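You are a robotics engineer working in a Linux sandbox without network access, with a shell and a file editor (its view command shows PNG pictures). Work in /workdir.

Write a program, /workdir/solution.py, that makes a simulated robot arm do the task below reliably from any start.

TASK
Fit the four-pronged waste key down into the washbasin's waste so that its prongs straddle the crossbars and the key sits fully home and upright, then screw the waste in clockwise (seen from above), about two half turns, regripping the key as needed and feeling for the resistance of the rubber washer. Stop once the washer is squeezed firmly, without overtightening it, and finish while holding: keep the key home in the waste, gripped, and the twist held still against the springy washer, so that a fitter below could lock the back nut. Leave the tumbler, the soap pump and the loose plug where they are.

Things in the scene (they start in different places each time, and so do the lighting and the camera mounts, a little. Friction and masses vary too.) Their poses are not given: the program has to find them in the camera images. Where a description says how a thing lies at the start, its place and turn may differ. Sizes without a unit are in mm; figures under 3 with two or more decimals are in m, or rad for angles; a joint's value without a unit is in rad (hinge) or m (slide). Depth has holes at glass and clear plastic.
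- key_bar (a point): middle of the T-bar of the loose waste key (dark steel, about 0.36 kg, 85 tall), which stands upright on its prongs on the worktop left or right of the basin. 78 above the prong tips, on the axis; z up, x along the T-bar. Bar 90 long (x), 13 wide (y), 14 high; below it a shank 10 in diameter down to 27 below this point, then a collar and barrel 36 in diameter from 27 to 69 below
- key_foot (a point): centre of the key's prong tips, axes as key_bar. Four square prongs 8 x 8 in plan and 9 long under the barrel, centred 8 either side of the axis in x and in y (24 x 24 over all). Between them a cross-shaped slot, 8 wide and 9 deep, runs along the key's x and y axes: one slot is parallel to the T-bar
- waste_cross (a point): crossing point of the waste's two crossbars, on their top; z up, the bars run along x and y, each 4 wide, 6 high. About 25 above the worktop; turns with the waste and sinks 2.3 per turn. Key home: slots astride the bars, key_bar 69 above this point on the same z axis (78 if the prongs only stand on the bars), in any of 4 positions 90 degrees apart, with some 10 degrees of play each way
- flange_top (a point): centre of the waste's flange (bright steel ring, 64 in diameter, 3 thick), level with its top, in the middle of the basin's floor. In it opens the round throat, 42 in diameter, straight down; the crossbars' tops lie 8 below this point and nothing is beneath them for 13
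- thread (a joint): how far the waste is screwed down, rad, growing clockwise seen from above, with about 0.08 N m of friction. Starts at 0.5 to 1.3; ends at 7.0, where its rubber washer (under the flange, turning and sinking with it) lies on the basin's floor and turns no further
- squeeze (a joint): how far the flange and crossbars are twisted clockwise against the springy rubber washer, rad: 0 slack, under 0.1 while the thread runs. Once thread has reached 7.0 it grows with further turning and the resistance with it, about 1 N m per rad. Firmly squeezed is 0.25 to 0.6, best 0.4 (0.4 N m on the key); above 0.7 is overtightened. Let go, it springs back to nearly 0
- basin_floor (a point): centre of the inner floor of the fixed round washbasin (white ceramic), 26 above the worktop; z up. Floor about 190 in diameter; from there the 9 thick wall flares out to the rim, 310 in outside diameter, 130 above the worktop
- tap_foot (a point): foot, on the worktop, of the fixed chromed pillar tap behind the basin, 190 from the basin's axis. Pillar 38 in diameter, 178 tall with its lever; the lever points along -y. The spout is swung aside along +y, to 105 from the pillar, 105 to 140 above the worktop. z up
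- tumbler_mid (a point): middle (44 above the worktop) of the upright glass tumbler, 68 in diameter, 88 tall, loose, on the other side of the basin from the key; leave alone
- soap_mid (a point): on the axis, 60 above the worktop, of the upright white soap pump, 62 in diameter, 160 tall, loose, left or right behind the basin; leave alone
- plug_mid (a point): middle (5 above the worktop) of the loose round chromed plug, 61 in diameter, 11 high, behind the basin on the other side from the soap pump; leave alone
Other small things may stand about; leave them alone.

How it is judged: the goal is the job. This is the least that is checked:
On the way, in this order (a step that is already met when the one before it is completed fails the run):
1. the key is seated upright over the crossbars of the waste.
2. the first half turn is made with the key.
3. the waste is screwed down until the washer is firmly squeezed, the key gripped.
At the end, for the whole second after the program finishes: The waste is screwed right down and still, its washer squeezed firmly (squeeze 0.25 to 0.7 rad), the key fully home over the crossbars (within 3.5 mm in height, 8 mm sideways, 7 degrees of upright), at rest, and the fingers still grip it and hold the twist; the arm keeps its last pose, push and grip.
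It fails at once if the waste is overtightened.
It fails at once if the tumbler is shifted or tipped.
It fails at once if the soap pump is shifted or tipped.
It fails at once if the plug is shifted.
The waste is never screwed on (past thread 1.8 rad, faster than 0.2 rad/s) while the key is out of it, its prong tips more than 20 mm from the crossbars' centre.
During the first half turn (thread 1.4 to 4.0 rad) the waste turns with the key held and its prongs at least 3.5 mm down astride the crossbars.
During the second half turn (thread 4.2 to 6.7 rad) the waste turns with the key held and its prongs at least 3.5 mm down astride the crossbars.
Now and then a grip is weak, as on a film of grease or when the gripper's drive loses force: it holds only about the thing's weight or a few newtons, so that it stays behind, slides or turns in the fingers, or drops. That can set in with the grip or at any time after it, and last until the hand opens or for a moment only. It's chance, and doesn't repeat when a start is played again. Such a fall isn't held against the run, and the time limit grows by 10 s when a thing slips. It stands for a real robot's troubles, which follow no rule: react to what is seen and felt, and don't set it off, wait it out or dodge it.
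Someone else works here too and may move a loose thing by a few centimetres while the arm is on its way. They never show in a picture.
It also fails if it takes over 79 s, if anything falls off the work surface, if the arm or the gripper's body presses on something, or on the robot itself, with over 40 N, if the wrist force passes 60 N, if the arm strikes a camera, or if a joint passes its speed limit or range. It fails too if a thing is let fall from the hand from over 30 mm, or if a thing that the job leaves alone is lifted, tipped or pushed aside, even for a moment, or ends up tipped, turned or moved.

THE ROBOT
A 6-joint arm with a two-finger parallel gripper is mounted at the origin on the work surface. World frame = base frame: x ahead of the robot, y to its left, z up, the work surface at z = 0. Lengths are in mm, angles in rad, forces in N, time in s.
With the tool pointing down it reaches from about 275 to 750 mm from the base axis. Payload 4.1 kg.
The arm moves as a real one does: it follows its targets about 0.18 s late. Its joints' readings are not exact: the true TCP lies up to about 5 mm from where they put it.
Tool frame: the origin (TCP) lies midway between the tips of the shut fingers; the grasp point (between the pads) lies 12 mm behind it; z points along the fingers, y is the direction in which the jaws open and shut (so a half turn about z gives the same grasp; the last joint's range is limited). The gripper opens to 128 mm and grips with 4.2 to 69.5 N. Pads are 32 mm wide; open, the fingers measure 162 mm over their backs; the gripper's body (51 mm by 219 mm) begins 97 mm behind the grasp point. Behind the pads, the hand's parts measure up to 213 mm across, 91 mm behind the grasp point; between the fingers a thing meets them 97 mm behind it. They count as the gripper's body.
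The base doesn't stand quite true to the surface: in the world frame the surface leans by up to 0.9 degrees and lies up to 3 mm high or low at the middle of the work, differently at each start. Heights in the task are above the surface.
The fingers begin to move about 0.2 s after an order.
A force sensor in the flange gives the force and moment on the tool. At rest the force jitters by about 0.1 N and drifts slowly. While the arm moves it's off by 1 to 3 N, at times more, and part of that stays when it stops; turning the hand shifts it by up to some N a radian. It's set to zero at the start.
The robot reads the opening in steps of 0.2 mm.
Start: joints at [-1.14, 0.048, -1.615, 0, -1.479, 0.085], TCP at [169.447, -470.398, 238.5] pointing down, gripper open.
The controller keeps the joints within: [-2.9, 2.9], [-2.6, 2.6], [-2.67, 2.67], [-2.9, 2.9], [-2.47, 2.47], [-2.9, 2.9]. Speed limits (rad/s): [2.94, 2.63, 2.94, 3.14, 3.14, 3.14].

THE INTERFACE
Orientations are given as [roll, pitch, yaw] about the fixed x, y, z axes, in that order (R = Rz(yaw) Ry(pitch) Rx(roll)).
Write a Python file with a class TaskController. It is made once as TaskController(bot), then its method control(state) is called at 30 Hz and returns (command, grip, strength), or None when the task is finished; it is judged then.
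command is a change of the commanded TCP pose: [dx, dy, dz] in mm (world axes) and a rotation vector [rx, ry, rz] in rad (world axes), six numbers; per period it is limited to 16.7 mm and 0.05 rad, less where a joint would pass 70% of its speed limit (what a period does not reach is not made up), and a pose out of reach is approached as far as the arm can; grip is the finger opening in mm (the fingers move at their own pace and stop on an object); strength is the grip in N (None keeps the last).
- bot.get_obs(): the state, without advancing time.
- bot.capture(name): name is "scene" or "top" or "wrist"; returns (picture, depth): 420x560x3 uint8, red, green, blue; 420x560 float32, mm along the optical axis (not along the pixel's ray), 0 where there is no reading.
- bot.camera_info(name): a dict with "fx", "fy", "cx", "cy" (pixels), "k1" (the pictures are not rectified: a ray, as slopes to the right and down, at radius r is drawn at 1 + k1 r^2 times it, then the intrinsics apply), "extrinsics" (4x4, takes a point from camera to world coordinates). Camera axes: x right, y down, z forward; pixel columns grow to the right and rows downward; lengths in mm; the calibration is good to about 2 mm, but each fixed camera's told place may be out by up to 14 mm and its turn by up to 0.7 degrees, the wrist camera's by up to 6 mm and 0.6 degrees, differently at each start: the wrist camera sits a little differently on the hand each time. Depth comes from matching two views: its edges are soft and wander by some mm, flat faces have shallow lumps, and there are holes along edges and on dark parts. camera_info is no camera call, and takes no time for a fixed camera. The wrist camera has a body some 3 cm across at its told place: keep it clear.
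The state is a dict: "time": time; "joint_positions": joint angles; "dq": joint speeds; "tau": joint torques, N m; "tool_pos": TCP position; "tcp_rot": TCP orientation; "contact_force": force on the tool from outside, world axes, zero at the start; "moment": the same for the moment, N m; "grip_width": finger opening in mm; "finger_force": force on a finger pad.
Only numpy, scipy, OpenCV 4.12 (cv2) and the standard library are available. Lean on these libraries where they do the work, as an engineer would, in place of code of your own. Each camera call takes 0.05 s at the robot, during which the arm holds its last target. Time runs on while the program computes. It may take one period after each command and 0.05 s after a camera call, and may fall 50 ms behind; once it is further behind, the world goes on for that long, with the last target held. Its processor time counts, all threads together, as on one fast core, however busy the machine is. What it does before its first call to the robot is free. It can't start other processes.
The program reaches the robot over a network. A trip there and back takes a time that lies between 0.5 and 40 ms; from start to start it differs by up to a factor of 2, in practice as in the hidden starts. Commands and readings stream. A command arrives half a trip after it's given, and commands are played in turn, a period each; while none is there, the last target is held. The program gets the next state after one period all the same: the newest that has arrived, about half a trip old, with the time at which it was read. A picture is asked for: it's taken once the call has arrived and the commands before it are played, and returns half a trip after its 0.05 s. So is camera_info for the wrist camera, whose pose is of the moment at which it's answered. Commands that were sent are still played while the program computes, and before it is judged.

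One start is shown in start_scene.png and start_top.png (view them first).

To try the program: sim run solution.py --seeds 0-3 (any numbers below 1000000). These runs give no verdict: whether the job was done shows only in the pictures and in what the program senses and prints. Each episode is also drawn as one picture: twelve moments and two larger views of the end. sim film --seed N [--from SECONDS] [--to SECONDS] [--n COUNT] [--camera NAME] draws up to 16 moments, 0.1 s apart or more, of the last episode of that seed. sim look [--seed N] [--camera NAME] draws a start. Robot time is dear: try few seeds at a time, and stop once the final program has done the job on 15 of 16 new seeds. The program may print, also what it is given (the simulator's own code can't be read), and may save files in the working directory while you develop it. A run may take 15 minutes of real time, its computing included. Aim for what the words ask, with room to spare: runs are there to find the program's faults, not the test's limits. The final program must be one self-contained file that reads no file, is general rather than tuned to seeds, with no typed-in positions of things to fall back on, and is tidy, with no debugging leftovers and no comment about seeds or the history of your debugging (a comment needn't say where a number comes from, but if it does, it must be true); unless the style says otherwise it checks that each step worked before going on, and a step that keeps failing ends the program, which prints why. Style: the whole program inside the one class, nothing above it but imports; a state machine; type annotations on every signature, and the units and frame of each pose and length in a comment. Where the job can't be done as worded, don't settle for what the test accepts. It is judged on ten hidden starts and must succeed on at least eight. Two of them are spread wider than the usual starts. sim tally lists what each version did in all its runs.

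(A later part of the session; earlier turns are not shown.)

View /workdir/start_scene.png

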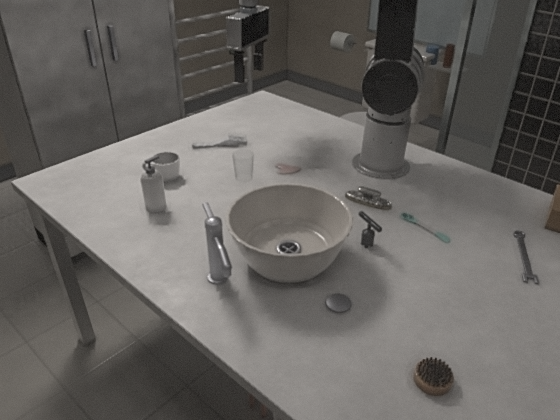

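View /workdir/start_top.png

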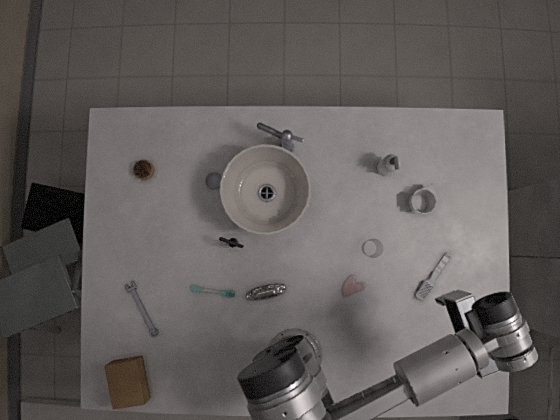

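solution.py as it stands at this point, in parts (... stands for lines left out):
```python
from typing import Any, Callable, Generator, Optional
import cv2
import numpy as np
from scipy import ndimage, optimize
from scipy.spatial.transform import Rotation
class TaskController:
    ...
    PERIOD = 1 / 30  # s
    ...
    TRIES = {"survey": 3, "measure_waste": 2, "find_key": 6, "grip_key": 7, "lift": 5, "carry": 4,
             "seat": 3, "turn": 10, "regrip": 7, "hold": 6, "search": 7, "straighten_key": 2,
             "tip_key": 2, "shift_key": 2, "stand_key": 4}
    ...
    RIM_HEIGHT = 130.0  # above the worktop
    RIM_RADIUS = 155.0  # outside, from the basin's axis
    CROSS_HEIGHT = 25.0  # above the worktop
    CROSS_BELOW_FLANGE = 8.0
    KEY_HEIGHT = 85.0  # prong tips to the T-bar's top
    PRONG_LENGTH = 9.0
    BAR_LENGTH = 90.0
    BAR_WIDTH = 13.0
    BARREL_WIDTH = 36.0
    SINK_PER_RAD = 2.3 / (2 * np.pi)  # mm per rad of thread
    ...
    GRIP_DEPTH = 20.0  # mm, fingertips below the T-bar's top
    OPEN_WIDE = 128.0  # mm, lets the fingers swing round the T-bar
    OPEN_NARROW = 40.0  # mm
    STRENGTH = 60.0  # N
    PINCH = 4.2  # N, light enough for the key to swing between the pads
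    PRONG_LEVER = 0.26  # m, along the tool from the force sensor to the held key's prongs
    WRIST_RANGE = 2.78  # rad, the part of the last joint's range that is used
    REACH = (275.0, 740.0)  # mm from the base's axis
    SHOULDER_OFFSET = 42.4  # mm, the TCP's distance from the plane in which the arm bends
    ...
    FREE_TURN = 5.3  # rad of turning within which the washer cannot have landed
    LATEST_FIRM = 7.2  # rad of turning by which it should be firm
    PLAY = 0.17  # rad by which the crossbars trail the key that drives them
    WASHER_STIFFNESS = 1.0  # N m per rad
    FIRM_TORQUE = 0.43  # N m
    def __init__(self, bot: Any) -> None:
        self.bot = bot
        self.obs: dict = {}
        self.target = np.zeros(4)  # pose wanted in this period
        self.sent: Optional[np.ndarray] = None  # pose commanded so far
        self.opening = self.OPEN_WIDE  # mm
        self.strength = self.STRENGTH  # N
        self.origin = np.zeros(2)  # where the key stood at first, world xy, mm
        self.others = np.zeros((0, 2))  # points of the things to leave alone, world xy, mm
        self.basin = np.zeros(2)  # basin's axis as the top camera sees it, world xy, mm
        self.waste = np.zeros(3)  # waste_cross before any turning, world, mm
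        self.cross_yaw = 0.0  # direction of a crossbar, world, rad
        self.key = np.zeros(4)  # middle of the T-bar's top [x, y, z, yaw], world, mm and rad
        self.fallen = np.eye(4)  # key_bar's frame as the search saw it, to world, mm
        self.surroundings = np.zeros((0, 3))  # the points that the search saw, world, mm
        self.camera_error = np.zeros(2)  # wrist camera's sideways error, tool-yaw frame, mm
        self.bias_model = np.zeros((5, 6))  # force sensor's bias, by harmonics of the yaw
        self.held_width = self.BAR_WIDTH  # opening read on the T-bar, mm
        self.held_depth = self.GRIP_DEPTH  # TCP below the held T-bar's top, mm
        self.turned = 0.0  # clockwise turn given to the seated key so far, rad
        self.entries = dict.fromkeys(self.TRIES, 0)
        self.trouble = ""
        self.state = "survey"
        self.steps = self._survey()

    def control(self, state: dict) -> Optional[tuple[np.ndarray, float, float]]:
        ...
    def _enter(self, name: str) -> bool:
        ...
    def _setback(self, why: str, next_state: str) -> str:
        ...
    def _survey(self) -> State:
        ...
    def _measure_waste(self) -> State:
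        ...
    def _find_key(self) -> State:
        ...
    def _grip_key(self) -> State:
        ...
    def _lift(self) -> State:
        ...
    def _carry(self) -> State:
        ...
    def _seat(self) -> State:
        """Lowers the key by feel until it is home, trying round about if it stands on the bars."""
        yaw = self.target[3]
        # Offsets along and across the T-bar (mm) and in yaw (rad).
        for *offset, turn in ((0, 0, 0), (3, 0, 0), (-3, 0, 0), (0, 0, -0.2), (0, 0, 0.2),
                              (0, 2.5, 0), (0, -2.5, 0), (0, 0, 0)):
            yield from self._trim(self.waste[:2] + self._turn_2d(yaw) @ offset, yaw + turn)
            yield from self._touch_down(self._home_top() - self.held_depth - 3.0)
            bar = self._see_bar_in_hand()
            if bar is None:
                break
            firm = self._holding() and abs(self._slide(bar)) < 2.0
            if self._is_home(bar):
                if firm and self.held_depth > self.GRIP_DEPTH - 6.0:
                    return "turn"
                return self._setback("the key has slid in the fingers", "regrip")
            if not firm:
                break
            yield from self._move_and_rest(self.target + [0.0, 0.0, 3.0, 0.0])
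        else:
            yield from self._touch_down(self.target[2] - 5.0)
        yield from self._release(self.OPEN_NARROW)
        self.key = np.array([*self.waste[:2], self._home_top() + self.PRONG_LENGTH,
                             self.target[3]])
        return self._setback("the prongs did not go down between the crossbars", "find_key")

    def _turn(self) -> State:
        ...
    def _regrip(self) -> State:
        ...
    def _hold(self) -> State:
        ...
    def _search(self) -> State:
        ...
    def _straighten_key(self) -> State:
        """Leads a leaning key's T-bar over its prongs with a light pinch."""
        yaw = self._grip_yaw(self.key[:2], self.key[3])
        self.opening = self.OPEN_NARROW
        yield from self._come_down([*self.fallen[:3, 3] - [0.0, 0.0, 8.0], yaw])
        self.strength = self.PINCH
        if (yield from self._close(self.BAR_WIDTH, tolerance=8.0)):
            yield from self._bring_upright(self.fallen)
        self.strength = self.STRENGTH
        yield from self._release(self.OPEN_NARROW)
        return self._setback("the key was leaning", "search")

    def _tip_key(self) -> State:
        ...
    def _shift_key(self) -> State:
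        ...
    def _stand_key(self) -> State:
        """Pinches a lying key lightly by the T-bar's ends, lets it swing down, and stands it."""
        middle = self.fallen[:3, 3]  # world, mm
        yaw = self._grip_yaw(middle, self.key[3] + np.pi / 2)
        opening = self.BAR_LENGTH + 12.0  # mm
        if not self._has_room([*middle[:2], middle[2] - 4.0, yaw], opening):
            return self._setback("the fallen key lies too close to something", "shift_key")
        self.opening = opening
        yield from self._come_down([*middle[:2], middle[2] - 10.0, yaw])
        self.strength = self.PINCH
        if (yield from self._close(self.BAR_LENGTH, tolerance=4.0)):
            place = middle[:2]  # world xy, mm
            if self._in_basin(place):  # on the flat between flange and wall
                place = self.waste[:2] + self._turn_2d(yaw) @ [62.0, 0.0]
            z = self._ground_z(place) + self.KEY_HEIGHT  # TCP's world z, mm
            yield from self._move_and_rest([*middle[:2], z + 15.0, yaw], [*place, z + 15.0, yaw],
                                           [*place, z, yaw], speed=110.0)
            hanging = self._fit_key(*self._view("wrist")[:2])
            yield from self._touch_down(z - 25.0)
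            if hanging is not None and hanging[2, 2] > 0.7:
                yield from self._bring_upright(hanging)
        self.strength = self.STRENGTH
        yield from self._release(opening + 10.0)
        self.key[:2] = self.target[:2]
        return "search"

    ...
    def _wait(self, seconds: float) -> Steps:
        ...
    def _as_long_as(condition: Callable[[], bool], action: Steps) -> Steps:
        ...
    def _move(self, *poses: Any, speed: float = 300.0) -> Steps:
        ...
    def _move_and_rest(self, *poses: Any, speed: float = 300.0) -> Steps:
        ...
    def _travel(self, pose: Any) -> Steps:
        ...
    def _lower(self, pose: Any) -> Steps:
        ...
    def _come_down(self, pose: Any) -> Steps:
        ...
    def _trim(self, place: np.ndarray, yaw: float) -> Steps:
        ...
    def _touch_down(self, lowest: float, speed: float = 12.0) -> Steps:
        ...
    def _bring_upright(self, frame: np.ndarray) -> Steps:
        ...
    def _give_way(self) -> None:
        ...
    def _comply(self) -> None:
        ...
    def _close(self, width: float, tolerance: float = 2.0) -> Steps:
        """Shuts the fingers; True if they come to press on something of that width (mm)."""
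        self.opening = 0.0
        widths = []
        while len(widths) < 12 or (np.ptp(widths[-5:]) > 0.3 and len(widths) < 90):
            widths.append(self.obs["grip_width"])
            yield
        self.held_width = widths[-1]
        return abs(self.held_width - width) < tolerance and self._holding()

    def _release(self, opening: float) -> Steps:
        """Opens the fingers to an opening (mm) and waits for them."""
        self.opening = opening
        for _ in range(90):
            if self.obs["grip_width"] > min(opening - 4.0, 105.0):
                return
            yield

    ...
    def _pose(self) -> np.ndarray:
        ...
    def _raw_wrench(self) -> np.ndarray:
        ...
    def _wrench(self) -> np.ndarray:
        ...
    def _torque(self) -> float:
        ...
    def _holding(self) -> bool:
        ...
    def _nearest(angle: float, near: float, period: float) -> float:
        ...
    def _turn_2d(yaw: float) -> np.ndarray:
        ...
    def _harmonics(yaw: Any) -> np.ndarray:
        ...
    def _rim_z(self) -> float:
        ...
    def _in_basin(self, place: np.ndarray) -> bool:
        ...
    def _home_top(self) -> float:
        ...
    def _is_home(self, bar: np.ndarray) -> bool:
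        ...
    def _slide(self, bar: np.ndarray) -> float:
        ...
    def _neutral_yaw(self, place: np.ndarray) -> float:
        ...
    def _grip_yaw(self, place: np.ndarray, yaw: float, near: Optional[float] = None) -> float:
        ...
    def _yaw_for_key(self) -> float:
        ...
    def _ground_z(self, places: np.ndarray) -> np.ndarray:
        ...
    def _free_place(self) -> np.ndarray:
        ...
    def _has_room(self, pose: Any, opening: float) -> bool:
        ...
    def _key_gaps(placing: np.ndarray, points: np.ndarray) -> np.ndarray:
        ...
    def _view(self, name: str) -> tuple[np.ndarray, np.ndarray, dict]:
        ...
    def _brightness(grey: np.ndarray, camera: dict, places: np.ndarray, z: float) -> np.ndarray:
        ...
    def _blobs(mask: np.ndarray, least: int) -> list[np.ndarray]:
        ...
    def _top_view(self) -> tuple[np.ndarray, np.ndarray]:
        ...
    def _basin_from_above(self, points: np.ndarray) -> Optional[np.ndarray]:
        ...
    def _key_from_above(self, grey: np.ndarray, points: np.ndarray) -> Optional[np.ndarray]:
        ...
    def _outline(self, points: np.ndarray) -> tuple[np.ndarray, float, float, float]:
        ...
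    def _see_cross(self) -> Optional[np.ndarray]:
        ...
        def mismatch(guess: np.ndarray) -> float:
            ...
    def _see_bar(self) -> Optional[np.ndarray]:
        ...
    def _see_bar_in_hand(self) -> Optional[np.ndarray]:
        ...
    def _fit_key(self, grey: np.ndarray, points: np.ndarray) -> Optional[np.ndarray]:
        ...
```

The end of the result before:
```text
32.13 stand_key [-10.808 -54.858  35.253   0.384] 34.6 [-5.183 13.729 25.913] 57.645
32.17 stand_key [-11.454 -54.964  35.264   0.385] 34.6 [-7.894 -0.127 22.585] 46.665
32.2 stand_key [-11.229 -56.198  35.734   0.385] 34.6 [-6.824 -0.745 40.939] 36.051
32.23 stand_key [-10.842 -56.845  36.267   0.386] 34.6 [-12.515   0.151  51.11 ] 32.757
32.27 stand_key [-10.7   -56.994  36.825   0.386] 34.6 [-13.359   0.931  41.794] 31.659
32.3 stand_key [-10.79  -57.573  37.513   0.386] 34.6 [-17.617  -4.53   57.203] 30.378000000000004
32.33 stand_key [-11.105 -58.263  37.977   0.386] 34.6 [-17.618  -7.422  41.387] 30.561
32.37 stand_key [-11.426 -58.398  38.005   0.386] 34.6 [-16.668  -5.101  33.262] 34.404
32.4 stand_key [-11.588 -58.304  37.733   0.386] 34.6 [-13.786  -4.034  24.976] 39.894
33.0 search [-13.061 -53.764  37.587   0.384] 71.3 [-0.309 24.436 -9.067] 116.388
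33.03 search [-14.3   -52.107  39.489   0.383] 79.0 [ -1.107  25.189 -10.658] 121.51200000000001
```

```bash
cd /workdir; python3 - <<'E'
import re
s=open('solution.py').read()
def rep(a,b):
    global s
    assert a in s,a
    s=s.replace(a,b)
s,n=re.subn(r"(        self.strength = self.STRENGTH\n)(        yield from self._release\(.*\n)",r"\2",s); assert n==2
rep('''        """Opens the fingers to an opening (mm) and waits for them."""''','''        """Opens the fingers to an opening (mm); once they are clear, any light pinch ends."""''')
rep('''105.0):
                return
            yield
''','''105.0):
                break
            yield
        self.strength = self.STRENGTH
''')
rep('''        opening = self.BAR_LENGTH + 12.0  # mm
''','''        opening = self.BAR_LENGTH + 12.0  # mm
        if abs(self.fallen[2, 0]) > 0.35:
            return self._setback("the fallen key's T-bar does not lie level", "shift_key")
''')
rep('"the key has slid in the fingers"','"the grip on the seated key is poor"')
rep('''        """Shuts the fingers; True if they come to press on something of that width (mm)."""''','''        """Shuts the fingers; True if they press on a width within the tolerance (both mm)."""''')
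open('solution.py','w').write(s)
E
awk 'length>100{print FILENAME": "FNR}' solution.py; sed -n 1,420p solution.py
```

```bash
cd /workdir; sed -n '421,$p' solution.py
```

```text
from typing import Any, Callable, Generator, Optional

import cv2
import numpy as np
from scipy import ndimage, optimize
from scipy.spatial.transform import Rotation


class TaskController:
    """Fits the waste key into the basin's waste and screws the waste down onto its washer.

    A state machine. Each state is a generator that yields once per control period and returns
    the name of the next state:

        survey -> measure_waste -> find_key -> grip_key -> lift -> carry -> seat
               -> turn -> regrip -> turn -> hold -> done

    A key that slips is gripped again. One that is lost is looked for (search) and, if need be,
    put back on its prongs (straighten_key, tip_key, shift_key, stand_key).

    Units are mm, rad, s, N and N m. Positions are in the world frame unless a comment says
    otherwise. A "pose" is the TCP's [x, y, z (mm), yaw (rad)] in the world frame with the tool
    pointing down; its yaw is not wrapped, and falls as the hand turns clockwise.
    """

    Steps = Generator[None, None, Any]  # an action that lasts some control periods
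    State = Generator[None, None, str]  # the same, returning the next state's name

    PERIOD = 1 / 30  # s
    # How often a state may be entered before the program gives up.
    TRIES = {"survey": 3, "measure_waste": 2, "find_key": 6, "grip_key": 7, "lift": 5, "carry": 4,
             "seat": 3, "turn": 10, "regrip": 7, "hold": 6, "search": 7, "straighten_key": 2,
             "tip_key": 2, "shift_key": 2, "stand_key": 4}

    # Sizes of the things, mm.
    RIM_HEIGHT = 130.0  # above the worktop
    RIM_RADIUS = 155.0  # outside, from the basin's axis
    CROSS_HEIGHT = 25.0  # above the worktop
    CROSS_BELOW_FLANGE = 8.0
    KEY_HEIGHT = 85.0  # prong tips to the T-bar's top
    PRONG_LENGTH = 9.0
    BAR_LENGTH = 90.0
    BAR_WIDTH = 13.0
    BARREL_WIDTH = 36.0
    SINK_PER_RAD = 2.3 / (2 * np.pi)  # mm per rad of thread

    # The hand.
    GRIP_DEPTH = 20.0  # mm, fingertips below the T-bar's top
    OPEN_WIDE = 128.0  # mm, lets the fingers swing round the T-bar
    OPEN_NARROW = 40.0  # mm
    STRENGTH = 60.0  # N
    PINCH = 4.2  # N, light enough for the key to swing between the pads
    PRONG_LEVER = 0.26  # m, along the tool from the force sensor to the held key's prongs
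    WRIST_RANGE = 2.78  # rad, the part of the last joint's range that is used
    REACH = (275.0, 740.0)  # mm from the base's axis
    SHOULDER_OFFSET = 42.4  # mm, the TCP's distance from the plane in which the arm bends

    # The screw.
    FREE_TURN = 5.3  # rad of turning within which the washer cannot have landed
    LATEST_FIRM = 7.2  # rad of turning by which it should be firm
    PLAY = 0.17  # rad by which the crossbars trail the key that drives them
    WASHER_STIFFNESS = 1.0  # N m per rad
    FIRM_TORQUE = 0.43  # N m

    def __init__(self, bot: Any) -> None:
        self.bot = bot
        self.obs: dict = {}
        self.target = np.zeros(4)  # pose wanted in this period
        self.sent: Optional[np.ndarray] = None  # pose commanded so far
        self.opening = self.OPEN_WIDE  # mm
        self.strength = self.STRENGTH  # N
        self.origin = np.zeros(2)  # where the key stood at first, world xy, mm
        self.others = np.zeros((0, 2))  # points of the things to leave alone, world xy, mm
        self.basin = np.zeros(2)  # basin's axis as the top camera sees it, world xy, mm
        self.waste = np.zeros(3)  # waste_cross before any turning, world, mm
        self.cross_yaw = 0.0  # direction of a crossbar, world, rad
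        self.key = np.zeros(4)  # middle of the T-bar's top [x, y, z, yaw], world, mm and rad
        self.fallen = np.eye(4)  # key_bar's frame as the search saw it, to world, mm
        self.surroundings = np.zeros((0, 3))  # the points that the search saw, world, mm
        self.camera_error = np.zeros(2)  # wrist camera's sideways error, tool-yaw frame, mm
        self.bias_model = np.zeros((5, 6))  # force sensor's bias, by harmonics of the yaw
        self.held_width = self.BAR_WIDTH  # opening read on the T-bar, mm
        self.held_depth = self.GRIP_DEPTH  # TCP below the held T-bar's top, mm
        self.turned = 0.0  # clockwise turn given to the seated key so far, rad
        self.entries = dict.fromkeys(self.TRIES, 0)
        self.trouble = ""
        self.state = "survey"
        self.steps = self._survey()

    def control(self, state: dict) -> Optional[tuple[np.ndarray, float, float]]:
        """Runs the state machine for one period."""
        self.obs = state
        if self.sent is None:
            self.target = np.append(state["tool_pos"], state["tcp_rot"][2])
            self.sent = self.target.copy()
        while True:
            try:
                next(self.steps)
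                break
            except StopIteration as finished:
                if not self._enter(finished.value):
                    return None
        change = self.target - self.sent
        self.sent = self.target.copy()
        return np.array([*change[:3], 0.0, 0.0, change[3]]), self.opening, self.strength

    def _enter(self, name: str) -> bool:
        """Switches to a state; False if the program ends instead."""
        if name == "done":
            print(f"Done: key home and turned by {self.turned:.1f} rad, "
                  f"holding {self._torque():.2f} N m against the washer.")
            return False
        if name == "failed" or self.entries[name] >= self.TRIES[name]:
            print(f"Giving up in '{self.state}': {self.trouble}.")
            return False
        self.entries[name] += 1
        self.state = name
        self.steps = getattr(self, "_" + name)()
        return True

    def _setback(self, why: str, next_state: str) -> str:
        """Reports a step that did not work and passes on the state that deals with it."""
        self.trouble = why
        print(f"{self.obs['time']:.1f} s, {self.state}: {why}")
        return next_state

    # ---------------------------------------------------------------- states

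    def _survey(self) -> State:
        """Finds the basin and the key roughly with the top camera."""
        yield
        grey, points = self._top_view()
        basin = self._basin_from_above(points)
        if basin is None:
            return self._setback("the top camera shows no basin", "survey")
        self.basin = basin
        key = self._key_from_above(grey, points)
        if key is None:
            return self._setback("the top camera shows no key", "survey")
        self.key = key
        raised = points[points[..., 2] > 7.0][:, :2]  # world xy, mm
        self.others = raised[(np.linalg.norm(raised - basin, axis=1) > self.RIM_RADIUS + 25.0)
                             & (np.linalg.norm(raised - key[:2], axis=1) > 70.0)]
        return "measure_waste"

    def _measure_waste(self) -> State:
        """Turns the empty hand over the waste and looks at it from three sides.

        The camera's error turns with the hand while the waste stays put, which tells the two
        apart. The same sweep shows how the force sensor's bias depends on the yaw.
        """
        yaws = self._neutral_yaw(self.basin) + np.array([-2.4, 0.0, 2.4])
        yield from self._move([*self.basin, 200.0, yaws[0]], [*self.basin, 95.0, yaws[0]],
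                              speed=400.0)
        sightings, readings = [], []
        for yaw in yaws:
            for _ in self._move_and_rest([*self.basin, 95.0, yaw]):
                readings.append([self._pose()[3], *self._raw_wrench()])
                yield
            cross = self._see_cross()
            if cross is None:
                return self._setback("the crossbars are not to be seen", "measure_waste")
            sightings.append(cross)
        seen, readings = np.array(sightings), np.array(readings)[10:]
        system = np.vstack([np.hstack([np.eye(2), self._turn_2d(yaw)]) for yaw in yaws])
        solution = np.linalg.lstsq(system, seen[:, :2].ravel(), rcond=None)[0]
        if np.abs(system @ solution - seen[:, :2].ravel()).max() > 1.5:
            return self._setback("the views of the crossbars disagree", "measure_waste")
        self.waste = np.append(solution[:2], seen[:, 2].mean())
        self.camera_error += solution[2:]
        correction = self.waste[:2] - self.basin  # of what the top camera saw, world xy, mm
        self.key[:2] += correction
        self.others += correction
        self.origin = self.key[:2].copy()
        self.cross_yaw = np.angle(np.exp(4j * seen[:, 3]).sum()) / 4
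        self.bias_model = np.linalg.lstsq(self._harmonics(readings[:, 0]), readings[:, 1:],
                                          rcond=None)[0]
        return "find_key"

    def _find_key(self) -> State:
        """Goes over the key and measures it with the wrist camera."""
        self.opening = self.OPEN_NARROW
        yield from self._travel([*self.key[:2], self.key[2] + 70.0, self._yaw_for_key()])
        key = self._see_bar()
        if key is None:
            return self._setback("no upright key under the hand", "search")
        self.key = key
        return "grip_key"

    def _grip_key(self) -> State:
        """Lines up over the T-bar, checks that it is still there, and grips it."""
        yaw = self._nearest(self.key[3], self.target[3], np.pi)
        if abs(yaw - self._yaw_for_key()) > 1.0:
            return "find_key"  # the hand has to be turned round, which is done higher up
        yield from self._move_and_rest([*self.key[:2], self.key[2] + 35.0, yaw])
        key = self._see_bar()
        if key is None:
            return self._setback("lost sight of the key", "find_key")
        shift = np.linalg.norm(key[:2] - self.key[:2])  # mm
        self.key = key
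        if shift > 5.0 or abs(self._nearest(key[3], yaw, np.pi) - yaw) > 0.15:
            return self._setback("the key has moved", "grip_key")
        yaw = self._nearest(key[3], yaw, np.pi)
        if not (yield from self._lower([*key[:2], key[2] - self.GRIP_DEPTH, yaw])):
            return self._setback("the fingers came down on something", "grip_key")
        yield from self._trim(key[:2], yaw)
        if not (yield from self._close(self.BAR_WIDTH)):
            yield from self._release(self.OPEN_NARROW)
            return self._setback("the fingers did not close firmly on the T-bar", "grip_key")
        self.held_depth = key[2] - self._pose()[2]
        seated = self._is_home(key) and np.linalg.norm(key[:2] - self.waste[:2]) < 5.0
        return "turn" if seated else "lift"

    def _lift(self) -> State:
        """Raises the key a little and checks that it comes along."""
        gripped = self.target.copy()  # pose
        yield from self._move_and_rest(gripped + [0.0, 0.0, 10.0, 0.0])
        bar = self._see_bar_in_hand()
        if self._holding() and bar is not None and abs(self._slide(bar)) < 3.0:
            return "carry"
        if bar is not None:
            yield from self._touch_down(gripped[2])
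        yield from self._release(self.OPEN_NARROW)
        return self._setback("the key slides in the fingers", "grip_key")

    def _carry(self) -> State:
        """Takes the key over the rim and brings its prongs to just above the flange."""
        first = self._neutral_yaw(self.waste) + self.WRIST_RANGE - 0.1  # highest yaw, rad
        yaw = first - (first - self.cross_yaw) % (np.pi / 2)
        # The TCP's world z (mm) on the way: these clear rim and flange even if the key slides.
        low = self._home_top() + self.PRONG_LENGTH + self.CROSS_BELOW_FLANGE
        high = low if self._in_basin(self.target) else self._rim_z() + self.KEY_HEIGHT + 20.0
        way = self._move_and_rest([*self.target[:2], high, self.target[3]],
                                  [*self.waste[:2], high, yaw], [*self.waste[:2], low, yaw])
        kept = yield from self._as_long_as(lambda: self.obs["grip_width"] > 8.0, way)
        bar = self._see_bar_in_hand() if kept else None
        if bar is None:
            self.key[:2] = self._pose()[:2]
            return self._setback("the key dropped from the fingers", "search")
        self.held_depth += self._slide(bar)
        yield from self._move_and_rest([*self.waste[:2], low - self.held_depth + 4.0, yaw],
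                                       speed=35.0)
        return "seat"

    def _seat(self) -> State:
        """Lowers the key by feel until it is home, trying round about if it stands on the bars."""
        yaw = self.target[3]
        # Offsets along and across the T-bar (mm) and in yaw (rad).
        for *offset, turn in ((0, 0, 0), (3, 0, 0), (-3, 0, 0), (0, 0, -0.2), (0, 0, 0.2),
                              (0, 2.5, 0), (0, -2.5, 0), (0, 0, 0)):
            yield from self._trim(self.waste[:2] + self._turn_2d(yaw) @ offset, yaw + turn)
            yield from self._touch_down(self._home_top() - self.held_depth - 3.0)
            bar = self._see_bar_in_hand()
            if bar is None:
                break
            firm = self._holding() and abs(self._slide(bar)) < 2.0
            if self._is_home(bar):
                if firm and self.held_depth > self.GRIP_DEPTH - 6.0:
                    return "turn"
                return self._setback("the grip on the seated key is poor", "regrip")
            if not firm:
                break
            yield from self._move_and_rest(self.target + [0.0, 0.0, 3.0, 0.0])
        else:
            yield from self._touch_down(self.target[2] - 5.0)
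        yield from self._release(self.OPEN_NARROW)
        self.key = np.array([*self.waste[:2], self._home_top() + self.PRONG_LENGTH,
                             self.target[3]])
        return self._setback("the prongs did not go down between the crossbars", "find_key")

    def _turn(self) -> State:
        """Screws the waste in until the washer is firm or the hand has to take a new grip."""
        start = self._pose()[3] + self.turned  # yaw at which nothing would have been turned, rad
        last = self._neutral_yaw(self.waste) - self.WRIST_RANGE  # yaw at the stroke's end, rad
        if self.turned < np.pi / 2:
            last = max(last, self.target[3] - np.pi - 0.4)
        speed = 0.0  # clockwise, rad/s
        while self.target[3] > last + 0.01:
            self.turned = start - self._pose()[3]
            self.cross_yaw = self._pose()[3] + self.PLAY
            torque = self._torque()
            sunk = self._home_top() - self.held_depth - self._pose()[2]  # mm
            if not self._holding() or abs(sunk) > 4.0:
                return self._setback("the key slips in the fingers", "regrip")
            if self.turned > self.LATEST_FIRM + 2.0:
                return self._setback("the washer never resists", "failed")
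            if torque > self.FIRM_TORQUE - 0.02:
                if self.turned < self.FREE_TURN - 1.0:
                    return self._setback("the key binds before the washer can be down", "regrip")
                return "hold"
            wanted = 0.9 if self.turned < self.FREE_TURN else 0.5  # rad/s
            speed = min(wanted, speed + 0.06, 0.05 + 4.0 * (self.target[3] - last),
                        wanted * (self.FIRM_TORQUE - torque) / 0.27)
            self.target[3] -= speed * self.PERIOD
            self._comply()
            yield
        return "regrip"

    def _regrip(self) -> State:
        """Lets go of the seated key, swings the hand back if need be, and grips again."""
        yield from self._wait(0.2)
        unwind = max(self._torque(), 0.0) / self.WASHER_STIFFNESS  # rad
        yield from self._move(self.target + [0.0, 0.0, 0.0, unwind])
        yield from self._release(self.OPEN_WIDE)
        bar = self._see_bar_in_hand()
        if bar is None or not self._is_home(bar):
            self.key = np.array([*self.waste[:2], self._home_top() + self.PRONG_LENGTH,
                                 self.target[3]])
            return self._setback("the key is no longer home", "find_key")
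        yaw = self._nearest(bar[3], self.target[3], np.pi)
        self.turned -= unwind + yaw - self.target[3]
        neutral = self._neutral_yaw(self.waste)
        short = yaw - (self.LATEST_FIRM - self.turned) < neutral - self.WRIST_RANGE + 0.5
        if short and yaw + np.pi < neutral + self.WRIST_RANGE:
            yaw += np.pi
        self.held_depth = self.GRIP_DEPTH
        yield from self._move([*self.waste[:2], self._home_top() - self.GRIP_DEPTH, yaw])
        if not (yield from self._close(self.BAR_WIDTH)):
            return self._setback("the fingers did not close firmly on the T-bar", "regrip")
        return "turn"

    def _hold(self) -> State:
        """Keeps still and checks that the key is home and that grip and twist last."""
        yield from self._wait(0.3)
        bar = self._see_bar_in_hand()
        if bar is None or not self._is_home(bar):
            return self._setback("the key does not look home", "regrip")
        if not (yield from self._as_long_as(self._holding, self._wait(0.4))):
            return self._setback("the key slips in the fingers", "regrip")
        if self._torque() < self.FIRM_TORQUE - 0.08:
            return self._setback("the resistance gave way", "turn")
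        return "done"

    def _search(self) -> State:
        """Looks from high up for a key that is not where it was, and sees how it lies."""
        self.opening = self.OPEN_WIDE
        for place in (self.key[:2], self.waste[:2], self.origin):
            yield from self._travel([*place, 220.0, self._grip_yaw(place, self.target[3])])
            grey, points, _ = self._view("wrist")
            placing = self._fit_key(grey, points)
            if placing is None:
                continue
            hand = ndimage.binary_dilation(points[..., 2] > self.target[2] - 15.0, iterations=6)
            self.fallen, self.surroundings = placing, points[~hand]
            middle, axis = placing[:3, 3], placing[:3, 2]
            self.key = np.array([*middle + 7.0 * axis, np.arctan2(placing[1, 0], placing[0, 0])])
            if not self.REACH[0] < np.hypot(*middle[:2]) < self.REACH[1]:
                return self._setback("the key is out of the arm's reach", "failed")
            if axis[2] > 0.8:
                return "find_key" if axis[2] > 0.99 else "straighten_key"
            return "tip_key" if axis[2] < -0.8 else "stand_key"
        return self._setback("the key is nowhere to be seen", "failed")

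    def _straighten_key(self) -> State:
        """Leads a leaning key's T-bar over its prongs with a light pinch."""
        yaw = self._grip_yaw(self.key[:2], self.key[3])
        self.opening = self.OPEN_NARROW
        yield from self._come_down([*self.fallen[:3, 3] - [0.0, 0.0, 8.0], yaw])
        self.strength = self.PINCH
        if (yield from self._close(self.BAR_WIDTH, tolerance=8.0)):
            yield from self._bring_upright(self.fallen)
        yield from self._release(self.OPEN_NARROW)
        return self._setback("the key was leaning", "search")

    def _tip_key(self) -> State:
        """Pushes a key that stands on its head over onto its side, towards the free room."""
        side = self.fallen[:2, 1]  # across the T-bar, world xy
        side = side * np.sign(side @ (self._free_place() - self.key[:2]))
        start = [*self.key[:2] - 45.0 * side, self.key[2] + 62.0,
                 self._grip_yaw(self.key[:2], self.key[3])]  # pose
        if not self._has_room(start, 0.0):
            return self._setback("the hand has no room to get at the fallen key", "failed")
        self.opening = 0.0
        if (yield from self._come_down(start)):
            yield from self._move(self.target + [*40.0 * side, 0.0, 0.0], speed=60.0)
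        return self._setback("the key stood on its head", "search")

    def _shift_key(self) -> State:
        """Takes a lying key across the barrel, or else end to end, and lays it in the open."""
        axis_yaw = np.arctan2(self.fallen[1, 2], self.fallen[0, 2])  # world, rad
        # Each grip: distance below key_bar (mm), turn from the key's axis (rad), width (mm).
        for below, turn, width in ((48.0, 0.0, self.BARREL_WIDTH),
                                   (35.5, np.pi / 2, self.KEY_HEIGHT)):
            middle = (self.fallen @ [0.0, 0.0, -below, 1.0])[:3]  # world, mm
            grip = np.array([*middle[:2], middle[2] - 7.0,
                             self._grip_yaw(middle, axis_yaw + turn)])  # pose
            if self._has_room(grip, width + 14.0):
                break
        else:
            return self._setback("the hand has no room to get at the fallen key", "failed")
        self.opening = width + 14.0
        yield from self._come_down(grip)
        if (yield from self._close(width, tolerance=5.0)):
            over = grip + [*(self._free_place() - self.fallen[:2, 3]), 35.0, 0.0]  # pose
            yield from self._move_and_rest(grip + [0.0, 0.0, 35.0, 0.0], over,
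                                           over - [0.0, 0.0, 19.0, 0.0])
            yield from self._touch_down(grip[2] - 8.0)
        yield from self._release(width + 14.0)
        self.key[:2] = self.target[:2]
        return "search"

    def _stand_key(self) -> State:
        """Pinches a lying key lightly by the T-bar's ends, lets it swing down, and stands it."""
        middle = self.fallen[:3, 3]  # world, mm
        yaw = self._grip_yaw(middle, self.key[3] + np.pi / 2)
        opening = self.BAR_LENGTH + 12.0  # mm
        if abs(self.fallen[2, 0]) > 0.35:
            return self._setback("the fallen key's T-bar does not lie level", "shift_key")
        if not self._has_room([*middle[:2], middle[2] - 4.0, yaw], opening):
            return self._setback("the fallen key lies too close to something", "shift_key")
        self.opening = opening
        yield from self._come_down([*middle[:2], middle[2] - 10.0, yaw])
        self.strength = self.PINCH
        if (yield from self._close(self.BAR_LENGTH, tolerance=4.0)):
            place = middle[:2]  # world xy, mm
            if self._in_basin(place):  # on the flat between flange and wall
                place = self.waste[:2] + self._turn_2d(yaw) @ [62.0, 0.0]
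            z = self._ground_z(place) + self.KEY_HEIGHT  # TCP's world z, mm
            yield from self._move_and_rest([*middle[:2], z + 15.0, yaw], [*place, z + 15.0, yaw],
                                           [*place, z, yaw], speed=110.0)
```

```text
            hanging = self._fit_key(*self._view("wrist")[:2])
            yield from self._touch_down(z - 25.0)
            if hanging is not None and hanging[2, 2] > 0.7:
                yield from self._bring_upright(hanging)
        yield from self._release(opening + 10.0)
        self.key[:2] = self.target[:2]
        return "search"

    # ---------------------------------------------------------------- motion

    def _wait(self, seconds: float) -> Steps:
        """Keeps the target."""
        for _ in range(round(seconds / self.PERIOD)):
            yield

    @staticmethod
    def _as_long_as(condition: Callable[[], bool], action: Steps) -> Steps:
        """Runs an action; breaks it off and returns False as soon as the condition fails."""
        for _ in action:
            yield
            if not condition():
                return False
        return True

    def _move(self, *poses: Any, speed: float = 300.0) -> Steps:
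        """Moves the target through the poses, rounding the corners; speed is the peak, mm/s."""
        start = self.target.copy()
        legs = np.diff(np.vstack([start, *poses]), axis=0)
        lengths = np.linalg.norm(legs[:, :3], axis=1)  # mm
        spans = np.max([np.pi / 2 * lengths / speed, 0.15 + np.sqrt(lengths) / 16,
                        0.15 + np.pi / 2 * np.abs(legs[:, 3]) / 1.45], axis=0)  # s
        overlaps = 0.3 * np.minimum(spans[:-1], spans[1:])  # s
        begins = np.append(0.0, np.cumsum(spans[:-1] - overlaps))  # s
        for step in range(int((begins[-1] + spans[-1]) / self.PERIOD) + 1):
            shares = np.clip(((step + 1) * self.PERIOD - begins) / spans, 0.0, 1.0)
            self.target = start + (1 - np.cos(np.pi * shares)) / 2 @ legs
            yield

    def _move_and_rest(self, *poses: Any, speed: float = 300.0) -> Steps:
        """Moves through the poses and lets the arm catch up; speed in mm/s."""
        yield from self._move(*poses, speed=speed)
        yield from self._wait(0.4)

    def _travel(self, pose: Any) -> Steps:
        """Takes the empty hand to a pose, passing above the basin's rim."""
        high = max(self.RIM_HEIGHT + 45.0, pose[2])  # TCP's world z, mm
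        yield from self._move_and_rest([*self.target[:2], high, self.target[3]],
                                       [*pose[:2], high, pose[3]], pose, speed=400.0)

    def _lower(self, pose: Any) -> Steps:
        """Moves gently down to a pose; stops and returns False if the hand meets something."""
        free = self._wrench()[2]  # N
        clear = yield from self._as_long_as(lambda: self._wrench()[2] < free + 8.0,
                                            self._move_and_rest(pose, speed=60.0))
        if not clear:
            self.target[2] = self._pose()[2] + 2.0
        return clear

    def _come_down(self, pose: Any) -> Steps:
        """Travels to above a pose and feels its way down; False if the hand has to stop short."""
        yield from self._travel(np.add(pose, [0.0, 0.0, 35.0, 0.0]))
        if not (yield from self._lower(np.add(pose, [0.0, 0.0, 11.0, 0.0]))):
            return False
        touched = yield from self._touch_down(pose[2] + 1.5, speed=8.0)
        if touched:
            yield from self._move(self.target + [0.0, 0.0, 2.0, 0.0])
        return not touched

    def _trim(self, place: np.ndarray, yaw: float) -> Steps:
        """Takes out what is left between the TCP and a place (world xy, mm) and yaw (rad)."""
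        yield from self._move([*self.target[:2] + place - self._pose()[:2], self.target[2], yaw])

    def _touch_down(self, lowest: float, speed: float = 12.0) -> Steps:
        """Sinks (mm/s) until something bears (True) or the TCP is at lowest (world z, mm)."""
        free = []
        for _ in range(6):
            free.append(self._wrench()[2])
            yield
        while self._pose()[2] > lowest:
            if self._wrench()[2] - np.mean(free) > 4.0:
                self.target[2] = self._pose()[2] - 0.5
                yield from self._wait(0.3)
                return True
            self.target[2] -= speed * self.PERIOD
            self._give_way()
            yield
        return False

    def _bring_upright(self, frame: np.ndarray) -> Steps:
        """Moves the pinched T-bar over the prongs, given key_bar's frame (to world, mm)."""
        swing = 72.0 * (np.array([0.0, 0.0, 1.0]) - frame[:3, 2])  # world, mm
        yield from self._as_long_as(lambda: np.linalg.norm(self._wrench()[:3]) < 20.0,
                                    self._move_and_rest(self.target + [*swing, 0.0], speed=35.0))

    def _give_way(self) -> None:
        """Moves the target with the sideways force on the prongs, read from the moments."""
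        moment = self._wrench()[3:]
        force = np.array([-moment[1], moment[0]]) / self.PRONG_LEVER  # world xy, N
        self.target[:2] += np.clip(0.3 * force, -4.0, 4.0) * self.PERIOD

    def _comply(self) -> None:
        """Keeps the seated key centred and lightly pressed home."""
        self._give_way()
        self.target[2] += np.clip(0.15 * (self._wrench()[2] - 2.0), -1.0, 4.0) * self.PERIOD

    def _close(self, width: float, tolerance: float = 2.0) -> Steps:
        """Shuts the fingers; True if they press on a width within the tolerance (both mm)."""
        self.opening = 0.0
        widths = []
        while len(widths) < 12 or (np.ptp(widths[-5:]) > 0.3 and len(widths) < 90):
            widths.append(self.obs["grip_width"])
            yield
        self.held_width = widths[-1]
        return abs(self.held_width - width) < tolerance and self._holding()

    def _release(self, opening: float) -> Steps:
        """Opens the fingers to an opening (mm); once they are clear, any light pinch ends."""
        self.opening = opening
        for _ in range(90):
            if self.obs["grip_width"] > min(opening - 4.0, 105.0):
                break
            yield
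        self.strength = self.STRENGTH

    # ---------------------------------------------------------------- feeling

    def _pose(self) -> np.ndarray:
        """The pose as the joints read it."""
        yaw = self._nearest(self.obs["tcp_rot"][2], self.target[3], 2 * np.pi)
        return np.append(self.obs["tool_pos"], yaw)

    def _raw_wrench(self) -> np.ndarray:
        """Force (N) and moment (N m) as the sensor reads them, world axes."""
        return np.append(self.obs["contact_force"], self.obs["moment"])

    def _wrench(self) -> np.ndarray:
        """Force (N) and moment (N m) on the tool less the sensor's bias, world axes."""
        return self._raw_wrench() - self._harmonics(self._pose()[3]) @ self.bias_model

    def _torque(self) -> float:
        """The waste's resistance to clockwise turning, N m."""
        return float(self._wrench()[5])

    def _holding(self) -> bool:
        """Whether the pads still press on the key as they did when they closed."""
        return (abs(self.obs["grip_width"] - self.held_width) < 1.5
                and self.obs["finger_force"] > 0.7 * self.strength)

    # ---------------------------------------------------------------- geometry

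    @staticmethod
    def _nearest(angle: float, near: float, period: float) -> float:
        """The angle, give or take whole periods, that is closest to near; all in rad."""
        return near + (angle - near + period / 2) % period - period / 2

    @staticmethod
    def _turn_2d(yaw: float) -> np.ndarray:
        """The matrix that turns xy vectors by yaw (rad)."""
        return np.array([[np.cos(yaw), -np.sin(yaw)], [np.sin(yaw), np.cos(yaw)]])

    @staticmethod
    def _harmonics(yaw: Any) -> np.ndarray:
        """The terms of the bias model at one or many yaws (rad)."""
        return np.stack([np.ones_like(yaw), np.cos(yaw), np.sin(yaw),
                         np.cos(2 * yaw), np.sin(2 * yaw)], axis=-1)

    def _rim_z(self) -> float:
        """World z of the basin's rim, mm."""
        return self.waste[2] - self.CROSS_HEIGHT + self.RIM_HEIGHT

    def _in_basin(self, place: np.ndarray) -> bool:
        """Whether a place (world xy, mm) lies within the rim."""
        return bool(np.linalg.norm(place[:2] - self.waste[:2]) < self.RIM_RADIUS)

    def _home_top(self) -> float:
        """World z (mm) of the T-bar's top with the key home, as far as the waste has sunk."""
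        return (self.waste[2] - self.SINK_PER_RAD * self.turned
                + self.KEY_HEIGHT - self.PRONG_LENGTH)

    def _is_home(self, bar: np.ndarray) -> bool:
        """Whether a T-bar's top [x, y, z, yaw] (world, mm and rad) is at the height of home."""
        return bool(abs(bar[2] - self._home_top()) < 3.0)

    def _slide(self, bar: np.ndarray) -> float:
        """How far (mm) a T-bar [x, y, z, yaw] (world, mm and rad) has slid up the fingers."""
        return bar[2] - self._pose()[2] - self.held_depth

    def _neutral_yaw(self, place: np.ndarray) -> float:
        """The yaw (rad) at which the last joint is at zero over a place (world xy, mm)."""
        return np.arctan2(place[1], place[0]) + np.arcsin(self.SHOULDER_OFFSET
                                                          / np.hypot(place[0], place[1]))

    def _grip_yaw(self, place: np.ndarray, yaw: float, near: Optional[float] = None) -> float:
        """The yaw (rad) or its opposite, within the wrist's range over a place (world xy, mm).

        If both are, it is the one closer to near (rad), or else to the hand's present yaw.
        """
        neutral = self._neutral_yaw(place)
        yaw = self._nearest(yaw, self.target[3] if near is None else near, np.pi)
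        if abs(yaw - neutral) < self.WRIST_RANGE - 0.15:
            return yaw
        return self._nearest(yaw, neutral, np.pi)

    def _yaw_for_key(self) -> float:
        """The yaw (rad) for the upright key; where the rim could hide it, the camera is outside."""
        outward = self.key[:2] - self.waste[:2]  # from the basin's axis, mm
        half = self._turn_2d(self.key[3]) @ [self.BAR_LENGTH / 2, 0.0]  # world xy, mm
        nearest = min(np.linalg.norm(outward + half), np.linalg.norm(outward - half))  # mm
        beside = nearest < self.RIM_RADIUS + 12.0 and not self._in_basin(self.key)
        return self._grip_yaw(self.key[:2], self.key[3],
                              np.arctan2(outward[1], outward[0]) if beside else None)

    def _ground_z(self, places: np.ndarray) -> np.ndarray:
        """World z (mm) of flange, basin or worktop at places (world xy, mm, in the last axis)."""
        # The basin's section: distances from its axis and heights above the worktop, mm.
        radii = [32.0, 34.0, 95.0, 113.0, 145.0, self.RIM_RADIUS + 3.0, self.RIM_RADIUS + 4.0]
        heights = [33.0, 26.0, 26.0, 40.0, self.RIM_HEIGHT, self.RIM_HEIGHT, 0.0]
        away = np.linalg.norm(places - self.waste[:2], axis=-1)  # mm
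        return np.interp(away, radii, heights) + self.waste[2] - self.CROSS_HEIGHT

    def _free_place(self) -> np.ndarray:
        """Where a fallen key can be worked on (world xy, mm): mid-basin, or where it stood."""
        if self._in_basin(self.key):
            return self.waste[:2]
        outward = self.origin - self.waste[:2]  # mm
        return self.waste[:2] + outward * max(1.0, 280.0 / np.linalg.norm(outward))

    def _has_room(self, pose: Any, opening: float) -> bool:
        """Whether the hand at a pose and opening (mm) is clear of all that the search saw."""
        points = self.surroundings
        along, across = np.abs((points[:, :2] - pose[:2]) @ self._turn_2d(pose[3])).T
        above = points[:, 2] - pose[2]  # mm
        fingers = (along < 18.0) & (np.abs(across - opening / 2 - 10.0) < 10.0) & (above > 6.0)
        body = (along < 32.0) & (across < 116.0) & (above > 105.0)
        return np.count_nonzero(fingers | body) < 25

    @staticmethod
    def _key_gaps(placing: np.ndarray, points: np.ndarray) -> np.ndarray:
        """Signed distances (mm) of points (world, mm) from the key's T-bar, shank and barrel.

        placing is key_bar's position (world, mm) and rotation vector (world, rad).
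        """
        x, y, z = ((points - placing[:3]) @ Rotation.from_rotvec(placing[3:]).as_matrix()).T
        radius = np.hypot(x, y)
        return np.array([np.max([np.abs(x) - 45.0, np.abs(y) - 6.5, np.abs(z) - 7.0], axis=0),
                         np.maximum(radius - 5.0, np.abs(z + 17.0) - 10.0),
                         np.maximum(radius - 18.0, np.abs(z + 50.0) - 23.0)])

    # ---------------------------------------------------------------- seeing

    def _view(self, name: str) -> tuple[np.ndarray, np.ndarray, dict]:
        """A grey picture, its pixels' points (world, mm; NaN without depth) and the camera."""
        picture, depth = self.bot.capture(name)
        camera = dict(self.bot.camera_info(name))
        mount = camera["extrinsics"] = np.array(camera["extrinsics"], float)
        if name == "wrist":
            mount[:2, 3] -= self._turn_2d(self._pose()[3]) @ self.camera_error
        rows, columns = np.indices(depth.shape, np.float32)
        x, y = (columns - camera["cx"]) / camera["fx"], (rows - camera["cy"]) / camera["fy"]
        drawn, stretch = x * x + y * y, 1.0
        for _ in range(4):
            stretch = 1 + camera["k1"] * drawn / stretch ** 2
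        depth = np.where(depth > 0, depth, np.nan)
        points = np.dstack([x / stretch * depth, y / stretch * depth, depth])
        grey = cv2.cvtColor(picture, cv2.COLOR_RGB2GRAY).astype(np.float32)
        return grey, cv2.transform(points, mount[:3]), camera

    @staticmethod
    def _brightness(grey: np.ndarray, camera: dict, places: np.ndarray, z: float) -> np.ndarray:
        """The picture's values at places (world xy, mm, in the last axis) at world z (mm)."""
        mount = camera["extrinsics"]
        local = (places - mount[:2, 3]) @ mount[:2, :3] + (z - mount[2, 3]) * mount[2, :3]
        x, y = local[..., 0] / local[..., 2], local[..., 1] / local[..., 2]
        stretch = 1 + camera["k1"] * (x * x + y * y)
        pixels = [camera["cy"] + camera["fy"] * y * stretch,
                  camera["cx"] + camera["fx"] * x * stretch]
        return ndimage.map_coordinates(grey, pixels, order=1, mode="nearest")

    @staticmethod
    def _blobs(mask: np.ndarray, least: int) -> list[np.ndarray]:
        """The mask's connected parts of at least so many pixels, largest first."""
        labels, _ = ndimage.label(mask, np.ones((3, 3)))
        sizes = np.bincount(labels.ravel())[1:]
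        return [labels == i + 1 for i in np.argsort(-sizes) if sizes[i] >= least]

    def _top_view(self) -> tuple[np.ndarray, np.ndarray]:
        """The top picture and its points: world xy and height above the worktop, mm."""
        grey, points, _ = self._view("top")
        reach = np.hypot(points[..., 0], points[..., 1])  # mm
        points[(points[..., 0] < 100.0) | (reach < 200.0) | (reach > 850.0)] = np.nan
        flat = points[np.abs(points[..., 2]) < 45.0][::15]
        terms = np.column_stack([flat[:, :2], np.ones(len(flat))])
        plane = np.array([0.0, 0.0, np.median(flat[:, 2])])
        for band in (15.0, 10.0, 6.0):
            near = np.abs(terms @ plane - flat[:, 2]) < band
            plane = np.linalg.lstsq(terms[near], flat[near, 2], rcond=None)[0]
        points[..., 2] -= points[..., :2] @ plane[:2] + plane[2]
        return grey, points

    def _basin_from_above(self, points: np.ndarray) -> Optional[np.ndarray]:
        """The centre (world xy, mm) of the ring that the top of the basin's wall makes."""
        for blob in self._blobs(np.abs(points[..., 2] - self.RIM_HEIGHT + 10.0) < 20.0, 300):
            ring = points[blob][:, :2].astype(float)
            fit = optimize.least_squares(
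                lambda centre: np.linalg.norm(ring - centre, axis=1) - self.RIM_RADIUS + 12.0,
                ring.mean(axis=0), loss="cauchy", f_scale=6.0)
            if np.median(np.abs(fit.fun)) < 9.0:
                return fit.x
        return None

    def _key_from_above(self, grey: np.ndarray, points: np.ndarray) -> Optional[np.ndarray]:
        """The T-bar [x, y, z, yaw] (world, mm and rad), roughly: dark, thin and key-high."""
        height = points[..., 2]
        away = np.linalg.norm(points[..., :2] - self.basin, axis=2)  # mm
        worktop = np.median(grey[np.abs(height) < 8.0])
        best, best_misfit = None, 72.0
        tall = (height > 45.0) & (away > self.RIM_RADIUS + 8.0)
        for blob in self._blobs(ndimage.binary_dilation(tall, iterations=2), 80):
            blob &= tall
            top = np.percentile(height[blob], 85)
            centre, yaw, length, width = self._outline(points[blob & (height > top - 18.0)])
            misfit = (abs(top - self.KEY_HEIGHT) + abs(length - self.BAR_LENGTH) / 2
                      + abs(width - self.BAR_WIDTH) + 60.0 * np.median(grey[blob]) / worktop)
            if misfit < best_misfit:
                best, best_misfit = np.array([*centre, self.KEY_HEIGHT, yaw]), misfit
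        return best

    def _outline(self, points: np.ndarray) -> tuple[np.ndarray, float, float, float]:
        """Centre (world xy, mm), direction (rad), length and width (mm) of points in plan."""
        along = np.linalg.eigh(np.cov(points[:, :2].T))[1][:, 1]
        yaw = np.arctan2(along[1], along[0])
        low, high = np.percentile(points[:, :2] @ self._turn_2d(yaw), [0.5, 99.5], axis=0)
        return self._turn_2d(yaw) @ (low + high) / 2, yaw, *(high - low)

    def _see_cross(self) -> Optional[np.ndarray]:
        """The waste_cross [x, y, z, yaw] (world, mm and rad) in a wrist picture."""
        grey, points, camera = self._view("wrist")
        near = points[np.linalg.norm(points[..., :2] - self.basin, axis=2) < 75.0]
        near = near[near[:, 2] < self.RIM_HEIGHT / 2]  # leaves out the hand
        if len(near) < 1000:
            return None
        rise = near[:, 2] - np.median(near[:, 2])  # above the basin's floor, mm
        flange = near[(rise > 4.0) & (rise < 12.0)]
        if len(flange) < 300:
            return None
        z = np.median(flange[:, 2]) - self.CROSS_BELOW_FLANGE
        # Samples on one arm of the cross and beside it, in the waste's frame, mm.
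        across = np.linspace(-4.0, 4.0, 9)
        arm = np.stack(np.meshgrid(np.arange(5.0, 15.0), across), axis=-1)
        samples = np.array([arm @ self._turn_2d(k * np.pi / 2) for k in range(4)])
        ridge = np.cos(np.pi * across / 4)
        ridge -= ridge.mean()

        def mismatch(guess: np.ndarray) -> float:
            """How unlike bright bars the picture is at guess [x, y (mm), yaw (0.1 rad)]."""
            places = guess[:2] + samples @ self._turn_2d(guess[2] / 10).T
            values = np.log(self._brightness(grey, camera, places, z) + 10.0)
            return -float(values.mean(axis=(0, 2)) @ ridge)

        centre = self._outline(flange)[0]
        first = min((np.append(centre, yaw) for yaw in np.arange(0.0, 5 * np.pi, 0.7)),
                    key=mismatch)
        fit = optimize.minimize(mismatch, first, method="Nelder-Mead", options={
            "initial_simplex": first + np.eye(4, 3), "xatol": 0.03, "fatol": 0.01})
        return np.array([*fit.x[:2], z, fit.x[2] / 10]) if fit.fun < -0.5 else None

    def _see_bar(self) -> Optional[np.ndarray]:
        """The upright key's T-bar top [x, y, z, yaw] (world, mm and rad) in a wrist picture."""
        grey, points, camera = self._view("wrist")
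        level = np.abs(points[..., 2] - self.key[2]) < 16.0
        near = np.linalg.norm(points[..., :2] - self.key[:2], axis=2) < 130.0
        mask = ndimage.binary_opening(level & near, np.ones((3, 3)))  # drops blurred edges
        for blob in self._blobs(ndimage.binary_closing(mask, iterations=3), 300):
            bar = points[blob & mask]
            top = np.percentile(bar[:, 2], 70)
            centre, yaw, length, width = self._outline(bar[bar[:, 2] > top - 5.0])
            if abs(length - self.BAR_LENGTH) > 12.0 or width > 22.0:
                continue
            # Depth edges wander, so the ends are taken from the picture.
            along, across = self._turn_2d(yaw).T
            reach = self.BAR_LENGTH / 2 + np.arange(-7.0, 7.01, 0.2)  # from the centre, mm
            ends = []
            for side in (-1, 1):
                places = (centre + side * reach[:, None, None] * along
                          + np.linspace(-3.0, 3.0, 7)[:, None] * across)
                profile = self._brightness(grey, camera, places, top - 3.0).mean(axis=1)
                ends.append(side * reach[ndimage.gaussian_filter1d(profile, 3, order=1).argmax()])
            if abs(ends[1] - ends[0] - self.BAR_LENGTH) < 3.0:
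                centre = centre + np.mean(ends) * along
            return np.array([*centre, top, yaw])
        return None

    def _see_bar_in_hand(self) -> Optional[np.ndarray]:
        """The T-bar's top [x, y, z, yaw] (world, mm and rad) between the fingers, open or shut.

        Its ends are not both in view, so only z and yaw are measured; x and y are the TCP's.
        """
        pose = self._pose()
        points = self._view("wrist")[1]
        points = points[np.abs(points[..., 2] - pose[2] - self.GRIP_DEPTH) < self.GRIP_DEPTH + 2.0]
        along, across = np.abs((points[:, :2] - pose[:2]) @ self._turn_2d(pose[3])).T
        if self.obs["grip_width"] > self.BAR_LENGTH:
            bar = points[np.hypot(along, across) < 36.0]
        else:
            bar = points[(along > 20.0) & (along < 40.0) & (across < 5.0)]
        if len(bar) < 60:
            return None
        bar = bar[bar[:, 2] > np.percentile(bar[:, 2], 75) - 4.0]
        return np.array([*pose[:2], np.percentile(bar[:, 2], 60), self._outline(bar)[1]])

    def _fit_key(self, grey: np.ndarray, points: np.ndarray) -> Optional[np.ndarray]:
        """key_bar's frame (4 x 4, to world, mm) in a wrist view, however the key lies."""
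        height = points[..., 2] - self._ground_z(points[..., :2])  # mm
        dark = grey < 0.62 * np.median(grey[np.abs(height) < 6.0])
        mask = dark & (height > 5.0) & (height < self.KEY_HEIGHT + 15.0)
        best, best_share = None, 0.58
        for blob in self._blobs(ndimage.binary_closing(mask, iterations=3), 250)[:4]:
            cloud = points[blob & mask].astype(float)
            cloud = cloud[::len(cloud) // 250 + 1]
            centre = np.median(cloud, axis=0)  # world, mm
            if np.count_nonzero(np.linalg.norm(self.others - centre[:2], axis=1) < 20.0) > 45:
                continue
            centre[2] = (np.percentile(cloud[:, 2], 95) + self._ground_z(centre[:2])) / 2
            # Roll, pitch and yaw (rad) of a key upright, on its head, and on its side.
            guesses = [[roll, 0.0, self._outline(cloud)[1]] for roll in (0.0, np.pi)]
            guesses += [[np.pi / 2, 0.0, yaw] for yaw in np.arange(8) * np.pi / 4]
            for turn in Rotation.from_euler("xyz", guesses):
                first = centre + turn.apply([0.0, 0.0, 30.0])
                fit = optimize.least_squares(
                    lambda placing: self._key_gaps(placing, cloud).min(axis=0),
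                    np.append(first, turn.as_rotvec()), loss="soft_l1",
                    x_scale=[30, 30, 30, 1, 1, 1], max_nfev=20)
                on_bar, on_shank, on_barrel = np.abs(self._key_gaps(fit.x, cloud)) < 2.5
                share = np.mean(on_bar | on_shank | on_barrel)
                if share <= best_share or on_bar.mean() < 0.1 or on_barrel.mean() < 0.08:
                    continue
                frame = np.eye(4)
                frame[:3, :3], frame[:3, 3] = Rotation.from_rotvec(fit.x[3:]).as_matrix(), fit.x[:3]
                # Other things can match a part of the key: the whole T-bar must be in view,
                # and the barrel must not sink into what it lies on.
                span = np.ptp(np.percentile(cloud[on_bar] @ frame[:3, 0], [2, 98]))  # mm
                barrel = frame @ [0.0, 0.0, -48.0, 1.0]  # its middle, world, mm
                if span > 0.8 * self.BAR_LENGTH and barrel[2] > self._ground_z(barrel[:2]) + 9.0:
                    best, best_share = frame, share
        return best
```

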